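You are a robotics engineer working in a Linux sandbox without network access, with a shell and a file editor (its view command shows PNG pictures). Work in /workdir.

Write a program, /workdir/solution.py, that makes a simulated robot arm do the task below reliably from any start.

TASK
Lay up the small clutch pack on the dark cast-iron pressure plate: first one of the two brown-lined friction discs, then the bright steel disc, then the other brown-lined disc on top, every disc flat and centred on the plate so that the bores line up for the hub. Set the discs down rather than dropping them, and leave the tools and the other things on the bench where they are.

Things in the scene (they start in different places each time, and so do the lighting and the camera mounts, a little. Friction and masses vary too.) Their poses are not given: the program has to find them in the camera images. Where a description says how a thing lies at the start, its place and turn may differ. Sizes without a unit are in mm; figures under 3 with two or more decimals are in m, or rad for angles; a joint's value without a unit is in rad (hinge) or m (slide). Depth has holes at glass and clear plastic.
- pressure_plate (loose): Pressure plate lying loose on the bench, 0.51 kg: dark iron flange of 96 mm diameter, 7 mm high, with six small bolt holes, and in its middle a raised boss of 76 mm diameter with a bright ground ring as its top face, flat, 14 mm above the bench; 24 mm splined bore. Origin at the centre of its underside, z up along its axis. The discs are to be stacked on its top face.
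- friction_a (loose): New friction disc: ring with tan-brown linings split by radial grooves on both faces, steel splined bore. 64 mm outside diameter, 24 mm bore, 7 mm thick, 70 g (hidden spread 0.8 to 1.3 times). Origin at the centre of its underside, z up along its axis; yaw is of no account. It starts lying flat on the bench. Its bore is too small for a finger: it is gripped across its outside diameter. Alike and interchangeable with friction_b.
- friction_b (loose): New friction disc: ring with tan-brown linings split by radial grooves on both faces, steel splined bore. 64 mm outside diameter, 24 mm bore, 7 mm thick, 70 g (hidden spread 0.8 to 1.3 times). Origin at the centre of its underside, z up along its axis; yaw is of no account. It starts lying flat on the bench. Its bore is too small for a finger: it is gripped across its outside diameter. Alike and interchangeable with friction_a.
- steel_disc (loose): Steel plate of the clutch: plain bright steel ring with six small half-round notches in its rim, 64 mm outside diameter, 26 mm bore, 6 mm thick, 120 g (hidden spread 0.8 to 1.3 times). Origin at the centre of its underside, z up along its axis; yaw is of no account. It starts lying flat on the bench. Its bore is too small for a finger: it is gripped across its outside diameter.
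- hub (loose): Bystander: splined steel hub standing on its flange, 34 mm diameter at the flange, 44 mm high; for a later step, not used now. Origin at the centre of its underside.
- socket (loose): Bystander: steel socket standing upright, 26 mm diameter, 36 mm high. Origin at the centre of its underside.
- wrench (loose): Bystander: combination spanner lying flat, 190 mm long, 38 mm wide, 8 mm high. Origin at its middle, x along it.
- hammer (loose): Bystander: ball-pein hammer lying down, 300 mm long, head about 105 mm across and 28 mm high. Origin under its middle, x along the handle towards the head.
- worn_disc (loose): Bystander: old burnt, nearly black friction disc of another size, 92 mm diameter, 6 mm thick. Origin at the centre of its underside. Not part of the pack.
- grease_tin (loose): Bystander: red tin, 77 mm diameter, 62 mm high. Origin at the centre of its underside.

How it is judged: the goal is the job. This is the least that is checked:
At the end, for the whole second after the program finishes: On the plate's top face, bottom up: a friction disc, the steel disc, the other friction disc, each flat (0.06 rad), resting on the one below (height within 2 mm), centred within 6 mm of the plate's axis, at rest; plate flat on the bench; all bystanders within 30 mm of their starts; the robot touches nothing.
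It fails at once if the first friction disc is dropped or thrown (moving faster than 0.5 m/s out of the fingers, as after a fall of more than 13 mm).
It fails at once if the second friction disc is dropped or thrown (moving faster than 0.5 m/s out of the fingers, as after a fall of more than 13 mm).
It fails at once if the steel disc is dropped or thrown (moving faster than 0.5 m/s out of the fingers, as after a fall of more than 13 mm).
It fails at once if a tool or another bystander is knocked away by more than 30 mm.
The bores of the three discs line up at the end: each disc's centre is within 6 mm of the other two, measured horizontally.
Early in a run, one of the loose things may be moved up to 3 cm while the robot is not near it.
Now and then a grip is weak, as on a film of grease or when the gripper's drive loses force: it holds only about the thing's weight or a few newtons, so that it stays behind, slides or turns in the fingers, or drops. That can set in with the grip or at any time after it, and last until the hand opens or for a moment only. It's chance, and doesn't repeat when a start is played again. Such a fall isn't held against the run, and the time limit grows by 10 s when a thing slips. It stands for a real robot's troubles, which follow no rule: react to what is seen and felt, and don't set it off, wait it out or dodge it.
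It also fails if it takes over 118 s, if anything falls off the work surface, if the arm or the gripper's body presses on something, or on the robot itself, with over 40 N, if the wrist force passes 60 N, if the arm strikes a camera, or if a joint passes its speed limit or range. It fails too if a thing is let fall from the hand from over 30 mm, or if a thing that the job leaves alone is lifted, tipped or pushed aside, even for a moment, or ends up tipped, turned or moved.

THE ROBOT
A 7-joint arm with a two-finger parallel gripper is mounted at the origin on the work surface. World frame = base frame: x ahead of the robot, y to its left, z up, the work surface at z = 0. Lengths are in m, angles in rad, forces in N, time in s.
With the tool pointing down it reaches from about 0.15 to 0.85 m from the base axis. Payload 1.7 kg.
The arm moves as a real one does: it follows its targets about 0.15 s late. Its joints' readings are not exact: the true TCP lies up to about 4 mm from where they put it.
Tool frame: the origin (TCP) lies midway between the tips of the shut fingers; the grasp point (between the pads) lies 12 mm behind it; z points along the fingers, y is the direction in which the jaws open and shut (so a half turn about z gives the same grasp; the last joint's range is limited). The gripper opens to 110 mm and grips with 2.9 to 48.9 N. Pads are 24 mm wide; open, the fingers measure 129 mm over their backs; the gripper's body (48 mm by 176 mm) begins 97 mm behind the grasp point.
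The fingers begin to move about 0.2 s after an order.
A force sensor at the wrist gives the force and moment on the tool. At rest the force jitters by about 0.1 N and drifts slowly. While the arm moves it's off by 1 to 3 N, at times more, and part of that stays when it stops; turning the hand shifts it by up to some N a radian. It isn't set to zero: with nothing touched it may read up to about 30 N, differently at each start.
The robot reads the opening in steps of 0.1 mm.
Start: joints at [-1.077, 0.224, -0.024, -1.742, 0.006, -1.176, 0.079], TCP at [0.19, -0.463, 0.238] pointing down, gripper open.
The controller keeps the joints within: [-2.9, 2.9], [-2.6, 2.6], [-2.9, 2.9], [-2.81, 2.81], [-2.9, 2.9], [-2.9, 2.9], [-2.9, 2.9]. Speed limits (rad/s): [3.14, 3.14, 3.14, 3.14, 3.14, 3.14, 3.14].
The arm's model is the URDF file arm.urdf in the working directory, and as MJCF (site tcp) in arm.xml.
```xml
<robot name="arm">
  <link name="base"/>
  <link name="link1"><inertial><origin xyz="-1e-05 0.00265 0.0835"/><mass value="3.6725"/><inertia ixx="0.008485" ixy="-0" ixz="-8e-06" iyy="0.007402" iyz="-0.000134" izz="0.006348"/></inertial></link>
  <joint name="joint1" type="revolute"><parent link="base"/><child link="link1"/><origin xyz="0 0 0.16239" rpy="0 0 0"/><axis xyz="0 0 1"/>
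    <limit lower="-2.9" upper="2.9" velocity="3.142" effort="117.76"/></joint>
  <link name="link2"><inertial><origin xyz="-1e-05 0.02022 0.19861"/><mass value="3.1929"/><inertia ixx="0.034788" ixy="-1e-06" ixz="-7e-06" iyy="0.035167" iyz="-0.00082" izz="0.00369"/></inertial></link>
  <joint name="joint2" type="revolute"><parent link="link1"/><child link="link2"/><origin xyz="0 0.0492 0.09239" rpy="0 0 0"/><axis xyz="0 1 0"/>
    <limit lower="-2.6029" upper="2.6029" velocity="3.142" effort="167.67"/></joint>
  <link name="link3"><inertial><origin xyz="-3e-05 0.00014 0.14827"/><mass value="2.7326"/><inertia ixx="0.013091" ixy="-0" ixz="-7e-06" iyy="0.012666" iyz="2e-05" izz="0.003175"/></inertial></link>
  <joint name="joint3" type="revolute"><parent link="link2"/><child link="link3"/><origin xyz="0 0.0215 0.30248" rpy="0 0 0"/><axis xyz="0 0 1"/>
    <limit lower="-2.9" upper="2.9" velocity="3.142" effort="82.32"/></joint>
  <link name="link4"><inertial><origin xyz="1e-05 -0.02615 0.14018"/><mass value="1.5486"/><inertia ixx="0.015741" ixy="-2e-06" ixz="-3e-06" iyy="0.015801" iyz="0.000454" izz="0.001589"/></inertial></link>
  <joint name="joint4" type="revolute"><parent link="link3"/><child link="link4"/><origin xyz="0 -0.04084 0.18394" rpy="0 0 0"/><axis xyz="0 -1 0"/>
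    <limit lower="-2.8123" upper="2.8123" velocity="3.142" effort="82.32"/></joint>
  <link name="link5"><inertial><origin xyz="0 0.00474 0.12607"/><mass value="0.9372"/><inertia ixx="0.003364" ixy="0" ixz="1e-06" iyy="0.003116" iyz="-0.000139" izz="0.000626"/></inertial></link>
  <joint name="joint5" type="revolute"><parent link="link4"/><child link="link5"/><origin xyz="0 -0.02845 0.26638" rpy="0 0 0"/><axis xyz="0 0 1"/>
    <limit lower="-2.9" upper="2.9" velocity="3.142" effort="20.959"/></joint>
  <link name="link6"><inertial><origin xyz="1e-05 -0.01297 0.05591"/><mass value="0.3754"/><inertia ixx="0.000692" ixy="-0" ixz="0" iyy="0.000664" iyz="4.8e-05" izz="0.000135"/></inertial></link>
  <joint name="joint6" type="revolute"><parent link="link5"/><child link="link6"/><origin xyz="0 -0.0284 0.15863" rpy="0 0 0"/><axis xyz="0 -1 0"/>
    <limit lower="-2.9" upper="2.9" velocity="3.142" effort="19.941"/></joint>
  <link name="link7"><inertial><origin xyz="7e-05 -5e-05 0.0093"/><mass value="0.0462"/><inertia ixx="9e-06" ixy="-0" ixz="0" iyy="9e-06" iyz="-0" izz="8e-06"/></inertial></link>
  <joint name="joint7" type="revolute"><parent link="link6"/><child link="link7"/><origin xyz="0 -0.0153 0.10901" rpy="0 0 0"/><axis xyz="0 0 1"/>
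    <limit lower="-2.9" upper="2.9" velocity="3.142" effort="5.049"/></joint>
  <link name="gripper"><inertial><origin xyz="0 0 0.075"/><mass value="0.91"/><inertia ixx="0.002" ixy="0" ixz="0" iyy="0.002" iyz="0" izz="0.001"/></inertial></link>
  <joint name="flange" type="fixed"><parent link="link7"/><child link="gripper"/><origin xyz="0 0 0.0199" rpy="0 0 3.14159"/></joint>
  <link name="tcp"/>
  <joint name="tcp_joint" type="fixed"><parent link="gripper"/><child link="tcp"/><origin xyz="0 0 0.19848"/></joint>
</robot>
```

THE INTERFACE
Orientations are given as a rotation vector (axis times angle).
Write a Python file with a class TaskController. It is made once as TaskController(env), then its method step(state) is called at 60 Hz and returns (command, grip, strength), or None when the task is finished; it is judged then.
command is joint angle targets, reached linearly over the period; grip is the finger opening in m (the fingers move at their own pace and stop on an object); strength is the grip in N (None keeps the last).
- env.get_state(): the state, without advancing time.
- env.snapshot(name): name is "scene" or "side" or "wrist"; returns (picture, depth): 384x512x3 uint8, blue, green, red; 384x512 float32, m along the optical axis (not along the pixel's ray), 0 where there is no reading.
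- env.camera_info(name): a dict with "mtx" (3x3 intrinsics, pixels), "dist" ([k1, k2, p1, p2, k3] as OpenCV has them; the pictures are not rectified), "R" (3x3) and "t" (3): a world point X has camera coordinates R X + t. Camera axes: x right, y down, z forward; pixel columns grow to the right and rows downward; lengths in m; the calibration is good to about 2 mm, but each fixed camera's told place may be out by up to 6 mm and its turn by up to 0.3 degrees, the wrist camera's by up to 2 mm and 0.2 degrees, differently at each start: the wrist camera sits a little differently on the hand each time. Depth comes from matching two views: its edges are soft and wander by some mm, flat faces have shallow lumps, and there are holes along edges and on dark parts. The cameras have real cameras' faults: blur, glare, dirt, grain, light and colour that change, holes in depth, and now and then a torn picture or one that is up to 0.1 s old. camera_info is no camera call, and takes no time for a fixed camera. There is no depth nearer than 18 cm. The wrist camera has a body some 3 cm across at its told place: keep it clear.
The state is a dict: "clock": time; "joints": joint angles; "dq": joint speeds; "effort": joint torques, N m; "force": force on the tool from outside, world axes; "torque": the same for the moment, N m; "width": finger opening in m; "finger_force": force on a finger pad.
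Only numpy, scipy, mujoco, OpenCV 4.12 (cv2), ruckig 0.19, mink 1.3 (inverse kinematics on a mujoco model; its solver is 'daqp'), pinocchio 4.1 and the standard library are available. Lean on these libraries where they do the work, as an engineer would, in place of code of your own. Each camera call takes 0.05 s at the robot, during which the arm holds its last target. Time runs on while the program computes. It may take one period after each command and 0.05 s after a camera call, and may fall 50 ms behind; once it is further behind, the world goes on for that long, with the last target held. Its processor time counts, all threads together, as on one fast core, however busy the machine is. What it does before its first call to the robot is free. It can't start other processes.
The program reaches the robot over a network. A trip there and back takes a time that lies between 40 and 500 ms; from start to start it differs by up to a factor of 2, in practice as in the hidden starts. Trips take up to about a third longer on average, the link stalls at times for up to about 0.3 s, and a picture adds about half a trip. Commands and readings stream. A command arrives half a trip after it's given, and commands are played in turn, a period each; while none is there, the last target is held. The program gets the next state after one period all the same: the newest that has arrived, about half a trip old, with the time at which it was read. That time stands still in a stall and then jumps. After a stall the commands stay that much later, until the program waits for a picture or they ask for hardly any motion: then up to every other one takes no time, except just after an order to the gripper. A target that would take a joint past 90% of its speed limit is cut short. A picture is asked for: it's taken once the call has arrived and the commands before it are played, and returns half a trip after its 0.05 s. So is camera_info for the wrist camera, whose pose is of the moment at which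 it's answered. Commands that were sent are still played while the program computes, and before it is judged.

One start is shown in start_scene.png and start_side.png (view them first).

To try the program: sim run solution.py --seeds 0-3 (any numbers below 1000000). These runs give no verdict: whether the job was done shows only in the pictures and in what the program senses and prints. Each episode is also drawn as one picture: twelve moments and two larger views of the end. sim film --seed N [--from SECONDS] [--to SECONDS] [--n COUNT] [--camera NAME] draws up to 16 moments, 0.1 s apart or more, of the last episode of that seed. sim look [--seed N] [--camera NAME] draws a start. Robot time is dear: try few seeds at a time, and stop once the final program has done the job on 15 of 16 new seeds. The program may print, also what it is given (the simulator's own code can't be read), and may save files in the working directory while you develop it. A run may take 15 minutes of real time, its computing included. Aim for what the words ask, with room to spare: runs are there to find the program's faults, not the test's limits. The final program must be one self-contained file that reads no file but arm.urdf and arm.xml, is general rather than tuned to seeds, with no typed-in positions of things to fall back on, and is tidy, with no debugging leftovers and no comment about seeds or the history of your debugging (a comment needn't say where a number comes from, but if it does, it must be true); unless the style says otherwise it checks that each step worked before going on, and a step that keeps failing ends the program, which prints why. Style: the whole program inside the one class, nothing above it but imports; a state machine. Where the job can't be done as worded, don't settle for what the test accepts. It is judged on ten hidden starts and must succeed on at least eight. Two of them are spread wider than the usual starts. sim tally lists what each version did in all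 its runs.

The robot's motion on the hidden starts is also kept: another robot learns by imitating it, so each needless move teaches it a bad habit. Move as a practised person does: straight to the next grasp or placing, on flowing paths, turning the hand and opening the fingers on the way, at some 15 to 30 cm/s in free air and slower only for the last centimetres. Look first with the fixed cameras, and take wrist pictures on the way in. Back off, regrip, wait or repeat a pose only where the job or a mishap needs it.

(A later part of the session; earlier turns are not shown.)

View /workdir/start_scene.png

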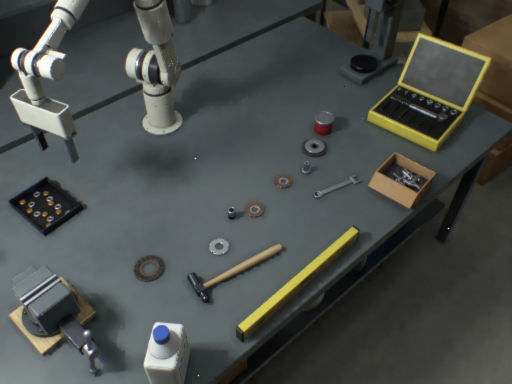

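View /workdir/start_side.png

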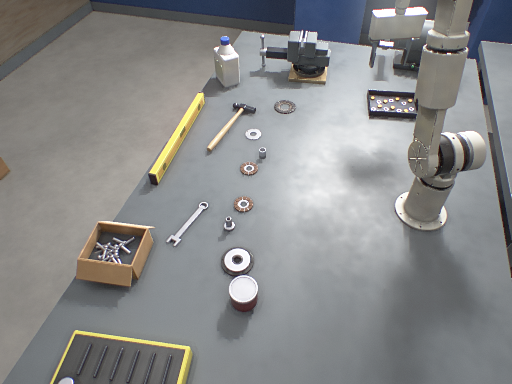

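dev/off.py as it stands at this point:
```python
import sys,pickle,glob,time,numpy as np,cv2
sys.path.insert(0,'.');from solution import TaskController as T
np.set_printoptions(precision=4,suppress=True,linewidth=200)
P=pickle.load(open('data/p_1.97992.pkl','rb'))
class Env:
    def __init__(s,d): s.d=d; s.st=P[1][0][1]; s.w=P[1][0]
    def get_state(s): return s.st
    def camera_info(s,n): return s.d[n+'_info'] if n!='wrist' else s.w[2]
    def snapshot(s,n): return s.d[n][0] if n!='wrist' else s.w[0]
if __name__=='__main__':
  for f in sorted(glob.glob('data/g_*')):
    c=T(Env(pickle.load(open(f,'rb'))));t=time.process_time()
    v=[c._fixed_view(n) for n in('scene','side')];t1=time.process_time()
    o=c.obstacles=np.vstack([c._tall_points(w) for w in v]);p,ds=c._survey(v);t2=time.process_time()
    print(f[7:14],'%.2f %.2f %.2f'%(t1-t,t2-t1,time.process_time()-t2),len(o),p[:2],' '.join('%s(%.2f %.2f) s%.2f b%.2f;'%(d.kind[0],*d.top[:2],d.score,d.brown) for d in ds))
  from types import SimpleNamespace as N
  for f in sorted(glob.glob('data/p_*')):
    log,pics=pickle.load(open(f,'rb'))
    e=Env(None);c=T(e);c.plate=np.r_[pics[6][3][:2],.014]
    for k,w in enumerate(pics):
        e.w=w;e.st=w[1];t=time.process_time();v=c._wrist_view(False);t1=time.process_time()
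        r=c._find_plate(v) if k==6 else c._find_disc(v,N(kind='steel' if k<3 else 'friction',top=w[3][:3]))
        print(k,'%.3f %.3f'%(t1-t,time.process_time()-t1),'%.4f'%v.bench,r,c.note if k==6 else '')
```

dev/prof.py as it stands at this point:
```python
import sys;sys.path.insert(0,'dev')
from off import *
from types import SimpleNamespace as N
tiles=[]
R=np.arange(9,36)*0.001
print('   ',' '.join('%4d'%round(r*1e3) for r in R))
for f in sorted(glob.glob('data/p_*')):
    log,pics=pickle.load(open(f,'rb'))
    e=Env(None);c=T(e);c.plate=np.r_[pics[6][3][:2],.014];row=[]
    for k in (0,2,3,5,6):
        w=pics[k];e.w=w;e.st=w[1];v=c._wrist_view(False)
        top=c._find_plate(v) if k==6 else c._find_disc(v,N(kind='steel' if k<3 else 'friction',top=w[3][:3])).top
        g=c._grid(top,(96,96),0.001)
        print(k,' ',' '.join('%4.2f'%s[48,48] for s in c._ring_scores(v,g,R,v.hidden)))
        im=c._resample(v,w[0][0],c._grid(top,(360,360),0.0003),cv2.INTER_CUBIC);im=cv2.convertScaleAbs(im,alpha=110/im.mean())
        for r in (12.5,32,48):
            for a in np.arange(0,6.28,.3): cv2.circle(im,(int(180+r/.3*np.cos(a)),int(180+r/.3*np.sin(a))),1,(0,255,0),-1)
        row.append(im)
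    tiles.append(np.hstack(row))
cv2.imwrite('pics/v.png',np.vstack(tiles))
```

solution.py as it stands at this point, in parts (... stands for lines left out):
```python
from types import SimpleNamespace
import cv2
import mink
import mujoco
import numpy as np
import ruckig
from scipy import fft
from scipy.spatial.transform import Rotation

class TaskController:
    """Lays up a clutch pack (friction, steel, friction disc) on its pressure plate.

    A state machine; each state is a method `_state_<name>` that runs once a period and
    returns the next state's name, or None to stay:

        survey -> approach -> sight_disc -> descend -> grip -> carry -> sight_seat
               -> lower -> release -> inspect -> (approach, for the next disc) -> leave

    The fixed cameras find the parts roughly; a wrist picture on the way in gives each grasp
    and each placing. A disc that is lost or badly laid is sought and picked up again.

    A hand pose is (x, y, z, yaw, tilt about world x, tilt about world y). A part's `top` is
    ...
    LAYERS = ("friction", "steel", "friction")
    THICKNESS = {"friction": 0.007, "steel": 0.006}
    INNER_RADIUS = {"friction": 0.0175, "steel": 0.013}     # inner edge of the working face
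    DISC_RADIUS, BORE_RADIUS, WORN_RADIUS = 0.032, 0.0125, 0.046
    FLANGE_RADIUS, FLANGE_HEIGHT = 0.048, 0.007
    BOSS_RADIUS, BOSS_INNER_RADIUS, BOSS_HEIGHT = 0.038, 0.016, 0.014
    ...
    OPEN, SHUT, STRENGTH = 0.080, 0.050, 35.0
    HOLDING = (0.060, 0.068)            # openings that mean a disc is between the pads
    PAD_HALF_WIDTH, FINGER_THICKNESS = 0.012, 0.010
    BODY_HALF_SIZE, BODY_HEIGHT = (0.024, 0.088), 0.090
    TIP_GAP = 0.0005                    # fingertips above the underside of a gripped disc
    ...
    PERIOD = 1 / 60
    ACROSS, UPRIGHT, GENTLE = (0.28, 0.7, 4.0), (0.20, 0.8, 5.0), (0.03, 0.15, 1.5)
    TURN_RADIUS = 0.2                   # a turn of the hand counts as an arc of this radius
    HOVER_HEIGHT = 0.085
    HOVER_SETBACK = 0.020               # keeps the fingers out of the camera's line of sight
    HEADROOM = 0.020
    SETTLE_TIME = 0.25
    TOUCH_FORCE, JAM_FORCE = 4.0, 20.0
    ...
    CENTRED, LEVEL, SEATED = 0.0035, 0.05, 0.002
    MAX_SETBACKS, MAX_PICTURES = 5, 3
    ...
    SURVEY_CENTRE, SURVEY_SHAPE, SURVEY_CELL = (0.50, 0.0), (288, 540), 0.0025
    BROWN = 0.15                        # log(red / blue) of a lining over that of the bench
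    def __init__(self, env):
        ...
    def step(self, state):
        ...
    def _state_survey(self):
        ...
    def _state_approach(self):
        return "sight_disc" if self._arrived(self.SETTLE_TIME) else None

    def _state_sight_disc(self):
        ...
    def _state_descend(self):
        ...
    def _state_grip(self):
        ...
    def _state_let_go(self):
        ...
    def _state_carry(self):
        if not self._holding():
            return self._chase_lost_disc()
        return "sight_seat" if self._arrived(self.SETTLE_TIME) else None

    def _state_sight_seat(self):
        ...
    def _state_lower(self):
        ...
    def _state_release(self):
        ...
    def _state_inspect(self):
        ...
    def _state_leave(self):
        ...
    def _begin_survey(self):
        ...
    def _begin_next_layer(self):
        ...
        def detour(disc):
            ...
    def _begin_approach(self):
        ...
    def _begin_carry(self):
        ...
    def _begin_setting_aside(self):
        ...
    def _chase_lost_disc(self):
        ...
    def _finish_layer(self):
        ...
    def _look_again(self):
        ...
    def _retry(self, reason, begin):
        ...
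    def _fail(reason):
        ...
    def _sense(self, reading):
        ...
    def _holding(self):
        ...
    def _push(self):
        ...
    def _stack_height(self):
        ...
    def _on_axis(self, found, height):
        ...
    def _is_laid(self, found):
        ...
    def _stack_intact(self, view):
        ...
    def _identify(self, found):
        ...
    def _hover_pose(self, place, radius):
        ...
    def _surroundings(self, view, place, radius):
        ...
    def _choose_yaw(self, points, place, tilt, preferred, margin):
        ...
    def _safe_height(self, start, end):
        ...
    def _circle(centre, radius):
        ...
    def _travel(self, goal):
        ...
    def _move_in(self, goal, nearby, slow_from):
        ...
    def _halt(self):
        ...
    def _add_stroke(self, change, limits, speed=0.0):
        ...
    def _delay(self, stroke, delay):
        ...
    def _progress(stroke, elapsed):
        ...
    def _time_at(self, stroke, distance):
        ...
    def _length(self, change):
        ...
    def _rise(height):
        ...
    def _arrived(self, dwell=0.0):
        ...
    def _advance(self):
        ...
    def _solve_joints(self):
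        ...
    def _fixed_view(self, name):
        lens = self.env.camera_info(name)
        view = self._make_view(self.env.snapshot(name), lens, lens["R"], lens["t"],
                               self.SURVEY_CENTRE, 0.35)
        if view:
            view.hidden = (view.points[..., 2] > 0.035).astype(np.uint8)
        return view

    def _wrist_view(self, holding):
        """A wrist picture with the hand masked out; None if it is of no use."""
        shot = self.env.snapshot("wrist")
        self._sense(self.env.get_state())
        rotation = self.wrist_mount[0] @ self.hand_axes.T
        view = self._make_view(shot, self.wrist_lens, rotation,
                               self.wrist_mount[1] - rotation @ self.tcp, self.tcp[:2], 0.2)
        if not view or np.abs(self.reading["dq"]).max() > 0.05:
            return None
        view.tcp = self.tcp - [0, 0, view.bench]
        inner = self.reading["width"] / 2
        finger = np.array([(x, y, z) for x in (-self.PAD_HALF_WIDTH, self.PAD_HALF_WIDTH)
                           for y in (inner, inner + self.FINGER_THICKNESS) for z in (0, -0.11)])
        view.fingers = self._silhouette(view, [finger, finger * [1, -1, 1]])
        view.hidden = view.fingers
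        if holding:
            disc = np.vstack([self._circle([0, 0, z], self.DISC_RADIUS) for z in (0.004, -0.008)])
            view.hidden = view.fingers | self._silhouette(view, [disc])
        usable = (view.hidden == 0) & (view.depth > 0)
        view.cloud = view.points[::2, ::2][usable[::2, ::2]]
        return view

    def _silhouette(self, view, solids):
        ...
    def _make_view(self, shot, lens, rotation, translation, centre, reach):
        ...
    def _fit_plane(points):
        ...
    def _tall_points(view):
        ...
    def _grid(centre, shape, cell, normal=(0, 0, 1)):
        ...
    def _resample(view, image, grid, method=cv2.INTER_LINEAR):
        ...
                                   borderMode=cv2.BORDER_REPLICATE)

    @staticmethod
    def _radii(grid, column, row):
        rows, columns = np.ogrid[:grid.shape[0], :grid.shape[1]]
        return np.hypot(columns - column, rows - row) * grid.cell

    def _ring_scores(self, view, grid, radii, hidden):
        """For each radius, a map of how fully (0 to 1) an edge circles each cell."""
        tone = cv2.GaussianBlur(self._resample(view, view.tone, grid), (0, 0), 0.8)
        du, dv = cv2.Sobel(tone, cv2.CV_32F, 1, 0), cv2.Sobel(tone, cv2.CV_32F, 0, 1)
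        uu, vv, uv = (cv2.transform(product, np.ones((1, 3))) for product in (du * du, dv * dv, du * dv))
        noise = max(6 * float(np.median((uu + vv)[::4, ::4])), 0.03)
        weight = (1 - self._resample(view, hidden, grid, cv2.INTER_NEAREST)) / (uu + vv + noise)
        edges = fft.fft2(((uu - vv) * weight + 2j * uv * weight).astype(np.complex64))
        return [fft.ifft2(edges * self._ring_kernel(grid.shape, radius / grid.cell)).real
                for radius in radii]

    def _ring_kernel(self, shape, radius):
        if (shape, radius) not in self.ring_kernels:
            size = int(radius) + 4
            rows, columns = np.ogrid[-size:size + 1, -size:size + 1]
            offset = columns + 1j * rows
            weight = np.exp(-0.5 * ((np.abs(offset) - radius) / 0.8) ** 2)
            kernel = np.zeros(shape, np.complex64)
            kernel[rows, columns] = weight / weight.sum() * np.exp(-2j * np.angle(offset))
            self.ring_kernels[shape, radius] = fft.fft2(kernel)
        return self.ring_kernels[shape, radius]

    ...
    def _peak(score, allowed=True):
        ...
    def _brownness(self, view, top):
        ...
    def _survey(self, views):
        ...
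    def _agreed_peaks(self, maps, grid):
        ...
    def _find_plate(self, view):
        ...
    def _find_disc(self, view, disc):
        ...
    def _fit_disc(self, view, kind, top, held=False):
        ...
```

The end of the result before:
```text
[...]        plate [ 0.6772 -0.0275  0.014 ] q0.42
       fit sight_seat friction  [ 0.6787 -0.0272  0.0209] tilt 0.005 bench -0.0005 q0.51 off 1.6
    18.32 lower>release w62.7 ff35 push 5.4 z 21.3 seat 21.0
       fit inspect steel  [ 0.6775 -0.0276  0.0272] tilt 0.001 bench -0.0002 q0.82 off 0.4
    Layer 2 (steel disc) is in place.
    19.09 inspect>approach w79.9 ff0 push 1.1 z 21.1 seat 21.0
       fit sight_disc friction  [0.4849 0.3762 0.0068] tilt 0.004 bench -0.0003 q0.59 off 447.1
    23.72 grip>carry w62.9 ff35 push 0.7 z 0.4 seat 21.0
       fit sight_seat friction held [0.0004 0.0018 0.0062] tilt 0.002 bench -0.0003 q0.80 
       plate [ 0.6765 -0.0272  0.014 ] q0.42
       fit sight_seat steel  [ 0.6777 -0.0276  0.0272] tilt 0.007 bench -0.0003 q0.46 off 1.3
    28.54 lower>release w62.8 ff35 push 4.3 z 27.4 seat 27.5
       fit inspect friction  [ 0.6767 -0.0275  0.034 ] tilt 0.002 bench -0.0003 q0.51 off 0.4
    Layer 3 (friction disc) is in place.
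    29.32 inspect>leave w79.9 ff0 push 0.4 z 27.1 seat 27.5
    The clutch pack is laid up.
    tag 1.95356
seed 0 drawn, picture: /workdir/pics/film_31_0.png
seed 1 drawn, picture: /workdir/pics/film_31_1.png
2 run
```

```bash
cd /workdir; cat > dev/shots.py <<'E'
import sys;sys.path.insert(0,'dev')
from off import *
log,shots,infos=pickle.load(open('data/r_%s.pkl'%sys.argv[1],'rb'))
e=Env(None);c=T(e);tiles=[]
for n,(im,dp),st,state in shots:
    if n!='wrist' or (len(sys.argv)>2 and state not in sys.argv[2:]): continue
    e.w=((im,dp),st,None);e.st=st;v=c._wrist_view(state=='sight_seat')
    if v is None: print('no view',state,st['dq']);continue
    a=cv2.resize(im[130:270,176:336],None,fx=2.5,fy=2.5,interpolation=cv2.INTER_CUBIC)
    h=np.nan_to_num(v.points[...,2]);hc=cv2.applyColorMap(np.clip((h+0.005)/0.05*255,0,255).astype('u1'),cv2.COLORMAP_TURBO);hc[v.depth==0]=0
    ed=cv2.morphologyEx(v.hidden,cv2.MORPH_GRADIENT,np.ones((2,2)));hc[ed>0]=255
    cv2.putText(a,'%s %.1f'%(state,st['clock']),(5,15),0,0.5,(0,255,255))
    tiles.append(np.vstack([a,cv2.resize(hc[130:270,176:336],None,fx=2.5,fy=2.5,interpolation=0)]))
tiles=tiles[:10]
while len(tiles)%5: tiles.append(tiles[0]*0)
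cv2.imwrite('pics/v.png',np.vstack([np.hstack(tiles[i:i+5]) for i in range(0,len(tiles),5)]))
E
python3 dev/shots.py 1.97992 sight_seat inspect
```

View /workdir/pics/v.png

View /workdir/pics/film_31_0.png

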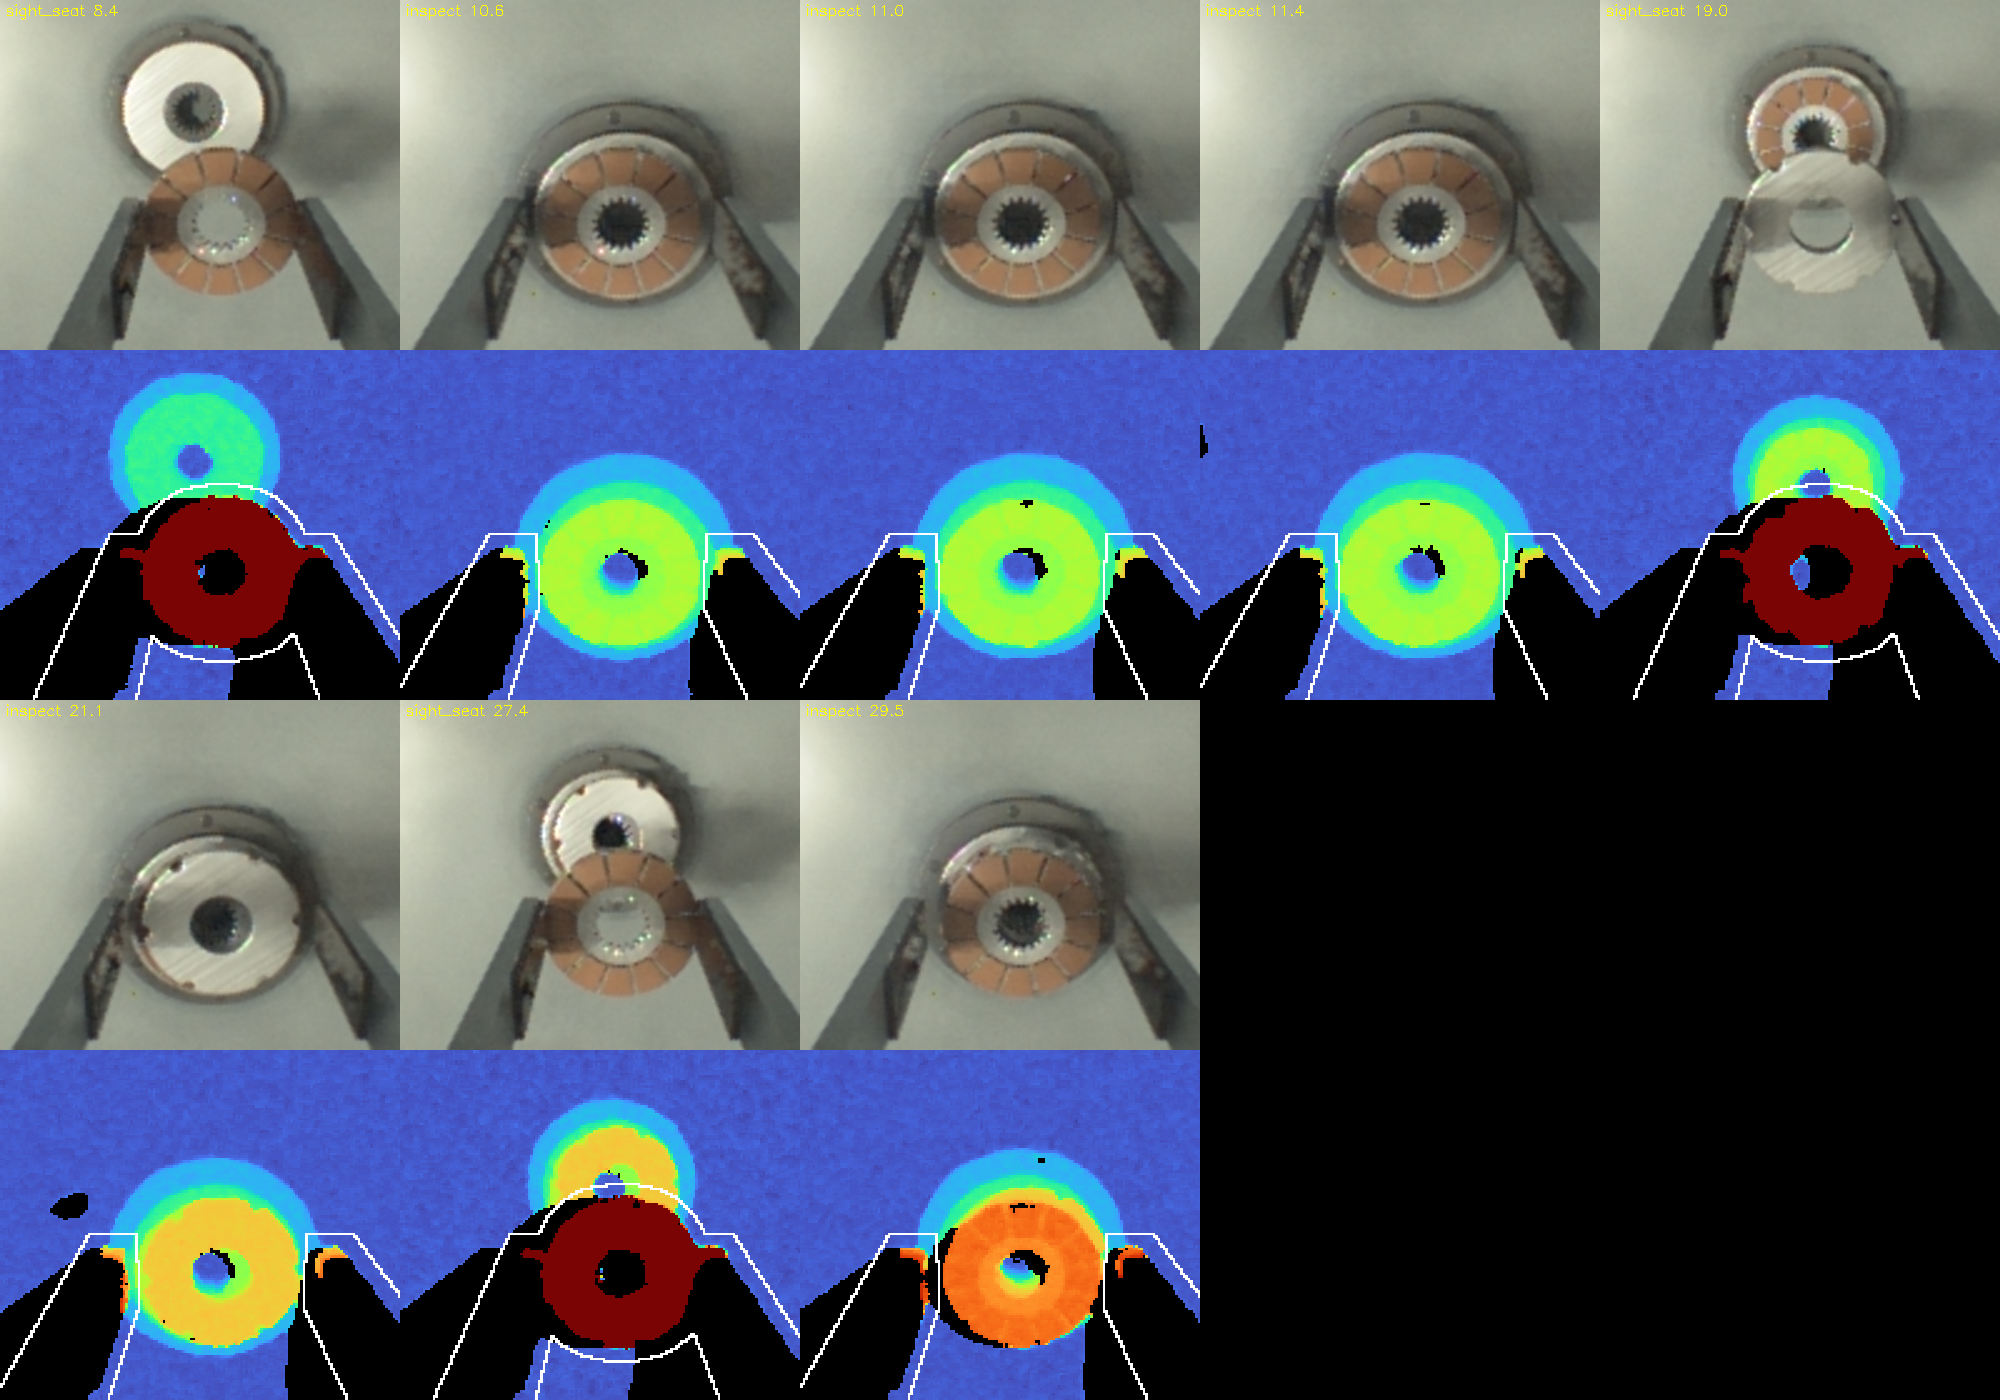

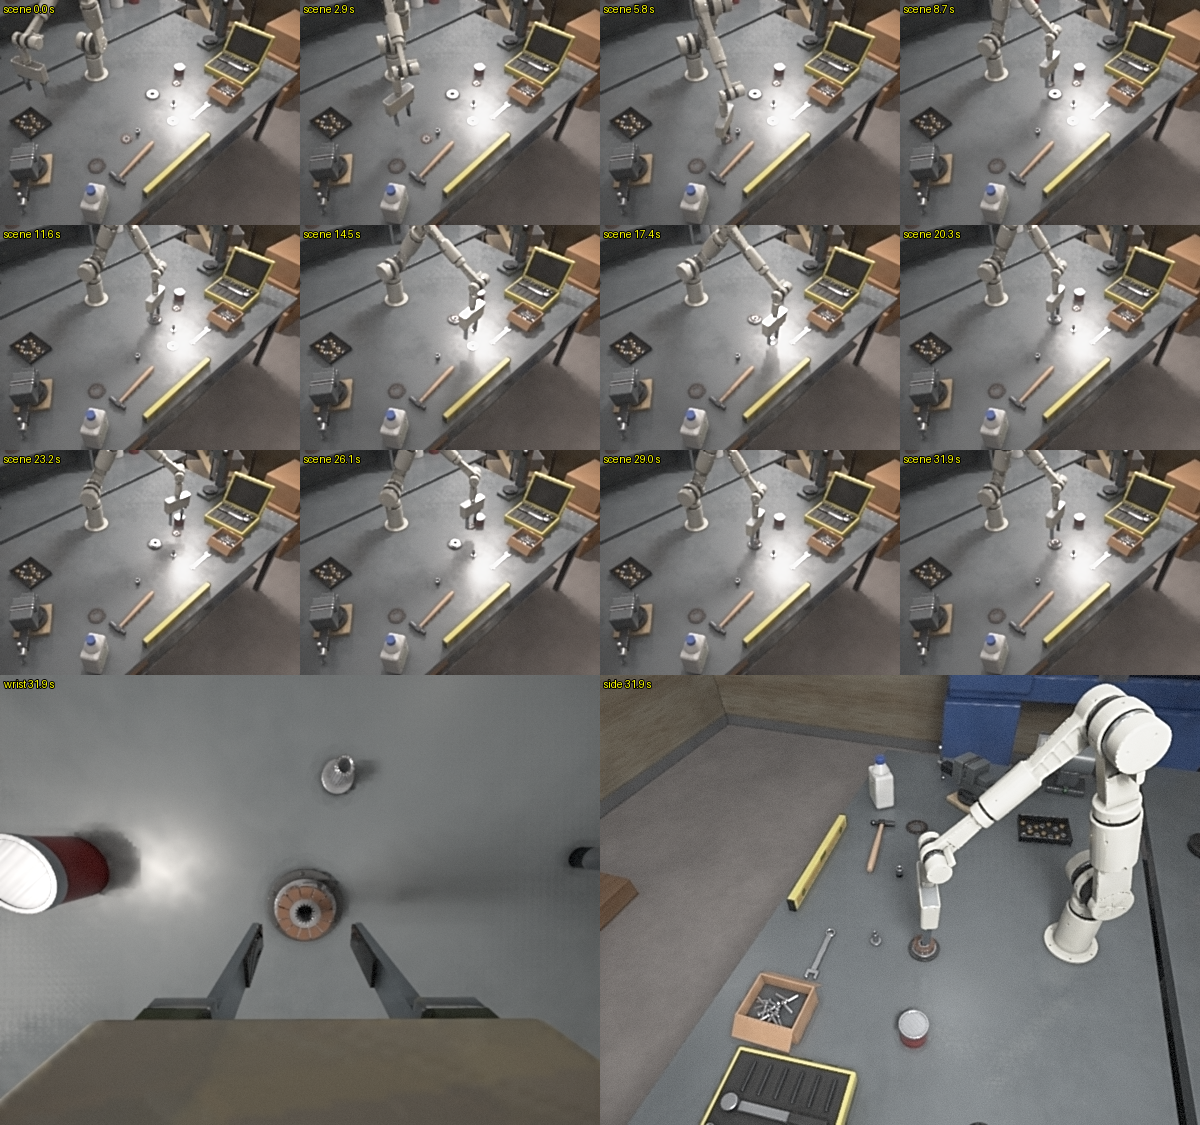

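```bash
cd /workdir; python3 - <<'E'
s=open('solution.py').read()
def rep(a,b,n=1):
    global s
    assert s.count(a)==n,(a,s.count(a)); s=s.replace(a,b)
a=s.index('    def _ring_scores');b=s.index('    def _ring_kernel')
s=s[:a]+'''    def _edges(self, view, grid, image, hidden, faint):
        """Edge directions as complex numbers of doubled angle, of size 1 on a clear edge's crest."""
        image = cv2.GaussianBlur(self._resample(view, image, grid), (0, 0), 0.8)
        du, dv = cv2.Sobel(image, cv2.CV_32F, 1, 0), cv2.Sobel(image, cv2.CV_32F, 0, 1)
        uu, vv, uv = (np.einsum("ijk,ijk->ij", np.atleast_3d(a), np.atleast_3d(b))
                      for a, b in ((du, du), (dv, dv), (du, dv)))
        noise = max(14 * float(np.percentile((uu + vv)[::4, ::4], 20)), faint)
        span = 2 * int(0.0022 / grid.cell) + 1
        crest = cv2.dilate(uu + vv, np.ones((span, span), np.uint8))
        weight = (1 - self._resample(view, hidden, grid, cv2.INTER_NEAREST)) / (crest + noise)
        return ((uu - vv) * weight + 2j * uv * weight).astype(np.complex64)

    def _ring_scores(self, view, grid, radii, hidden):
        """For each radius, a map of how fully (0 to 1) an edge circles each cell."""
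        edges = self._edges(view, grid, view.tone, hidden, 0.03)
        if view.relief is not None:
            edges = (edges + self._edges(view, grid, view.relief, hidden | view.holes, 2e-5)) / 2
        spectrum = fft.fft2(edges)
        return [fft.ifft2(spectrum * self._ring_kernel(grid.shape, radius / grid.cell)).real
                for radius in radii]

'''+s[b:]
rep('''            view.hidden = (view.points[..., 2] > 0.035).astype(np.uint8)
''','''            view.hidden = (view.points[..., 2] > 0.035).astype(np.uint8)
            view.relief = None              # too coarse to show a disc's rim
''')
rep('''        usable = (view.hidden''','''        view.relief = np.nan_to_num(view.points[..., 2])
        view.holes = cv2.dilate((view.depth == 0).astype(np.uint8), np.ones((5, 5), np.uint8))
        usable = (view.hidden''')
open('solution.py','w').write(s)
E
cat > dev/replay.py <<'E'
import sys;sys.path.insert(0,'dev')
from off import *
from types import SimpleNamespace as N
for f in sorted(glob.glob('data/r_*')) if len(sys.argv)<2 else ['data/r_%s.pkl'%a for a in sys.argv[1:]]:
    log,shots,infos=pickle.load(open(f,'rb'));print(f)
    e=Env(None);c=T(e);ref=None
    for n,(im,dp),st,state in shots:
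        if n!='wrist': continue
        e.w=((im,dp),st,None);e.st=st;t=time.process_time();v=c._wrist_view(state=='sight_seat')
        if v is None: print('no view');continue
        o='%-10s '%state
        if state=='sight_disc':
            c.plate=np.zeros(3);g=v.tcp+0.02*c.hand_axes[:,0]
            for k in('friction','steel'):
                r=c._find_disc(v,N(kind=k,top=g))
                if r: o+='%s d%.0f q%.2f b%.2f; '%(k,1e3*np.linalg.norm((r.top-g)[:2]),r.quality,r.brown)
        else:
            c.plate=v.tcp+(0.02*c.hand_axes[:,0] if state=='sight_seat' else 0);p=c._find_plate(v)
            if p is None: print(o,'no plate',c.note);continue
            if ref is None: ref=p
            o+='plate %s q%.2f '%(np.round((p-ref)[:2]*1e3,1),c.note)
            h=np.median(v.cloud[(abs(np.linalg.norm(v.cloud[:,:2]-p[:2],axis=1)-.023)<.005),2])
            if h>0.017:
                k='steel' if .024<h<.030 else 'friction';r=c._fit_disc(v,k,np.r_[p[:2],h])
                o+='top %s '%k+('%s q%.2f sh%.2f'%(np.round((r.top-ref)*1e3,1),r.quality,r.shown) if r else 'NONE')
            if state=='sight_seat':
                k='friction' if c._brownness(v,v.tcp+[0,0,.006])>.15 else 'steel';r=c._fit_disc(v,k,v.tcp+[0,0,.006],True)
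                o+=' held %s '%k+('%s q%.2f'%(np.round((r.top-v.tcp)@c.hand_axes*1e3,1),r.quality) if r else 'NONE')
        print('  ',o,'%.0fms'%((time.process_time()-t)*1e3))
E
export OMP_NUM_THREADS=1; python3 dev/replay.py; python3 dev/off.py | cut -c1-170 | head -24
```

```text
data/r_1.95356.pkl
   sight_disc friction d7 q0.44 b0.33;  249ms
   sight_seat plate [0. 0.] q0.37  held friction [ 0.6 -1.7 -6.4] q0.46 77ms
   inspect    plate [-0.5  0.1] q0.41 top friction [2.4 0.5 6.9] q0.44 sh0.97 75ms
   sight_disc friction d160 q0.40 b0.38; steel d6 q0.56 b0.03;  178ms
   sight_seat plate [ 0.  -0.2] q0.32 top friction [3.2 0.2 6.9] q0.43 sh0.58 held steel [-0.1 -2.1 -5.5] q0.40 77ms
   inspect    plate [-0.3  0.2] q0.40 top steel [ 2.6 -0.6 13.2] q0.42 sh0.98 68ms
   sight_disc friction d17 q0.43 b0.28;  222ms
   sight_seat plate [0.3 0. ] q0.32 top steel [ 3.1 -0.7 13.1] q0.38 sh0.57 held friction [ 0.4 -1.8 -6.2] q0.46 75ms
   inspect    plate [-0.4  0. ] q0.27 top friction NONE 63ms
data/r_1.97992.pkl
   sight_disc friction d1 q0.45 b0.35;  177ms
   sight_seat plate [0. 0.] q0.40  held friction [ 0.8  0.5 -6.1] q0.44 40ms
   inspect    plate [ 0.  -0.2] q0.41 top friction NONE 41ms
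   inspect    plate [ 0.1 -0.1] q0.42 top friction [0.2 1.4 6.8] q0.35 sh1.00 45ms
   inspect    plate [ 0.1 -0.3] q0.43 top friction NONE 38ms
   sight_disc friction d0 q0.47 b0.40;  180ms
   sight_disc steel d3 q0.56 b0.04;  183ms
   sight_seat plate [-0.2 -0.4] q0.35 top friction [0.3 1.4 6.7] q0.42 sh0.57 held steel NONE 49ms
   inspect    plate [-0.1 -0.4] q0.44 top steel [ 4.2 -1.6 13. ] q0.43 sh1.00 39ms
   sight_disc friction d8 q0.41 b0.29;  128ms
   sight_seat plate [-0.2 -0.3] q0.34 top steel [ 4.5 -2.  13. ] q0.42 sh0.57 held friction [ 0.4  0.5 -6.3] q0.44 49ms
   inspect    plate [ 0.1 -0.3] q0.28 top friction NONE 49ms
1.93143 0.02 0.18 0.00 8345 [ 0.5733 -0.1127] s(0.54 -0.25) s0.72 b0.06; f(0.56 0.27) s0.63 b0.45; f(0.55 0.12) s0.61 b0.46;
1.93627 0.02 0.17 0.00 7584 [0.5496 0.2284] s(0.49 -0.25) s0.76 b0.04; f(0.46 -0.07) s0.65 b0.51; f(0.63 -0.14) s0.58 b0.52; s(0.76 -0.39) s0.35 b0.03;
1.94057 0.02 0.18 0.00 9805 [ 0.6509 -0.0862] f(0.54 0.08) s0.62 b0.44; f(0.45 -0.21) s0.59 b0.43; s(0.59 0.40) s0.56 b0.08;
1.94301 0.01 0.18 0.00 9513 [0.5773 0.1454] s(0.58 -0.34) s0.78 b0.05; f(0.54 0.28) s0.61 b0.47; f(0.45 -0.09) s0.57 b0.48;
1.94325 0.02 0.19 0.00 8307 [ 0.4797 -0.0314] s(0.61 0.19) s0.79 b0.05; f(0.50 -0.34) s0.59 b0.30; f(0.72 0.00) s0.59 b0.38;
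1.94358 0.02 0.18 0.00 8368 [0.5288 0.2577] s(0.70 0.04) s0.71 b0.06; f(0.50 0.02) s0.58 b0.49; f(0.49 -0.13) s0.52 b0.48;
1.94444 0.02 0.14 0.00 9358 [ 0.4289 -0.0075] s(0.54 0.24) s0.59 b0.04; f(0.56 -0.02) s0.48 b0.45; f(0.47 -0.33) s0.37 b0.40;
1.95282 0.01 0.13 0.00 10194 [ 0.4527 -0.014 ] s(0.40 -0.30) s0.57 b0.06; f(0.68 0.02) s0.51 b0.52; f(0.53 0.29) s0.51 b0.53;
1.95303 0.01 0.13 0.00 9087 [ 0.4389 -0.0575] s(0.66 -0.09) s0.68 b0.04; f(0.50 0.16) s0.60 b0.44; f(0.38 -0.28) s0.57 b0.42; s(0.72 -0.39) s0.34 b-0.00;
1.95356 0.01 0.13 0.00 9415 [ 0.6718 -0.034 ] s(0.55 0.07) s0.79 b0.04; f(0.50 0.39) s0.69 b0.39; f(0.52 -0.41) s0.51 b0.44;
1.95828 0.01 0.13 0.00 9667 [0.4003 0.3262] s(0.65 0.06) s0.63 b0.06; f(0.51 0.06) s0.61 b0.49; f(0.47 -0.29) s0.54 b0.49;
1.95873 0.01 0.12 0.00 8586 [0.5432 0.0204] s(0.67 -0.13) s0.78 b0.10; f(0.59 0.23) s0.58 b0.31; f(0.51 -0.17) s0.53 b0.34; s(0.72 -0.42) s0.31 b-0.01;
1.96053 0.01 0.14 0.00 8579 [0.4514 0.087 ] s(0.47 0.33) s0.60 b0.08; f(0.61 0.04) s0.59 b0.56; f(0.63 -0.31) s0.52 b0.59;
1.96081 0.01 0.12 0.00 10031 [ 0.5761 -0.2824] f(0.55 0.03) s0.49 b0.44; f(0.61 -0.08) s0.48 b0.38; s(0.45 0.35) s0.47 b0.04;
1.96113 0.01 0.13 0.00 8598 [0.4124 0.259 ] s(0.62 0.08) s0.78 b0.02; f(0.49 -0.08) s0.59 b0.46; f(0.56 -0.24) s0.58 b0.44;
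1.96186 0.03 0.22 0.00 7799 [0.6049 0.0268] s(0.50 -0.07) s0.77 b0.06; f(0.46 -0.35) s0.55 b0.40; f(0.45 0.19) s0.51 b0.43; s(0.71 -0.39) s0.37 b-0.00;
1.96241 0.02 0.13 0.00 8370 [ 0.6835 -0.0238] s(0.49 0.28) s0.79 b0.00; f(0.51 -0.03) s0.59 b0.38; f(0.50 -0.26) s0.52 b0.28;
1.97340 0.01 0.14 0.00 8747 [ 0.4462 -0.0942] s(0.70 0.03) s0.76 b0.06; f(0.42 0.40) s0.58 b0.42; f(0.57 -0.29) s0.57 b0.52;
1.97452 0.01 0.15 0.00 7351 [0.5991 0.0246] s(0.53 -0.17) s0.76 b0.03; f(0.44 -0.03) s0.57 b0.43; f(0.45 0.28) s0.52 b0.45;
1.97509 0.02 0.15 0.00 9405 [0.5712 0.3344] s(0.65 0.02) s0.79 b0.05; f(0.55 0.09) s0.59 b0.45; f(0.57 -0.28) s0.51 b0.42;
1.97671 0.01 0.15 0.00 9375 [ 0.5738 -0.0417] s(0.57 0.23) s0.71 b0.03; f(0.63 0.09) s0.54 b0.49; f(0.39 -0.30) s0.53 b0.48;
1.97985 0.02 0.25 0.00 9465 [0.4279 0.0517] f(0.56 0.05) s0.61 b0.39; f(0.55 0.33) s0.59 b0.42; s(0.52 -0.25) s0.59 b0.02;
1.97992 0.02 0.22 0.00 9055 [0.4213 0.1435] f(0.45 0.34) s0.67 b0.43; s(0.67 0.08) s0.64 b0.05; f(0.59 -0.21) s0.56 b0.47;
1.98343 0.01 0.13 0.00 9624 [ 0.466  -0.0526] s(0.69 0.03) s0.59 b0.03; f(0.47 -0.25) s0.48 b0.42; f(0.44 0.33) s0.46 b0.44;
```

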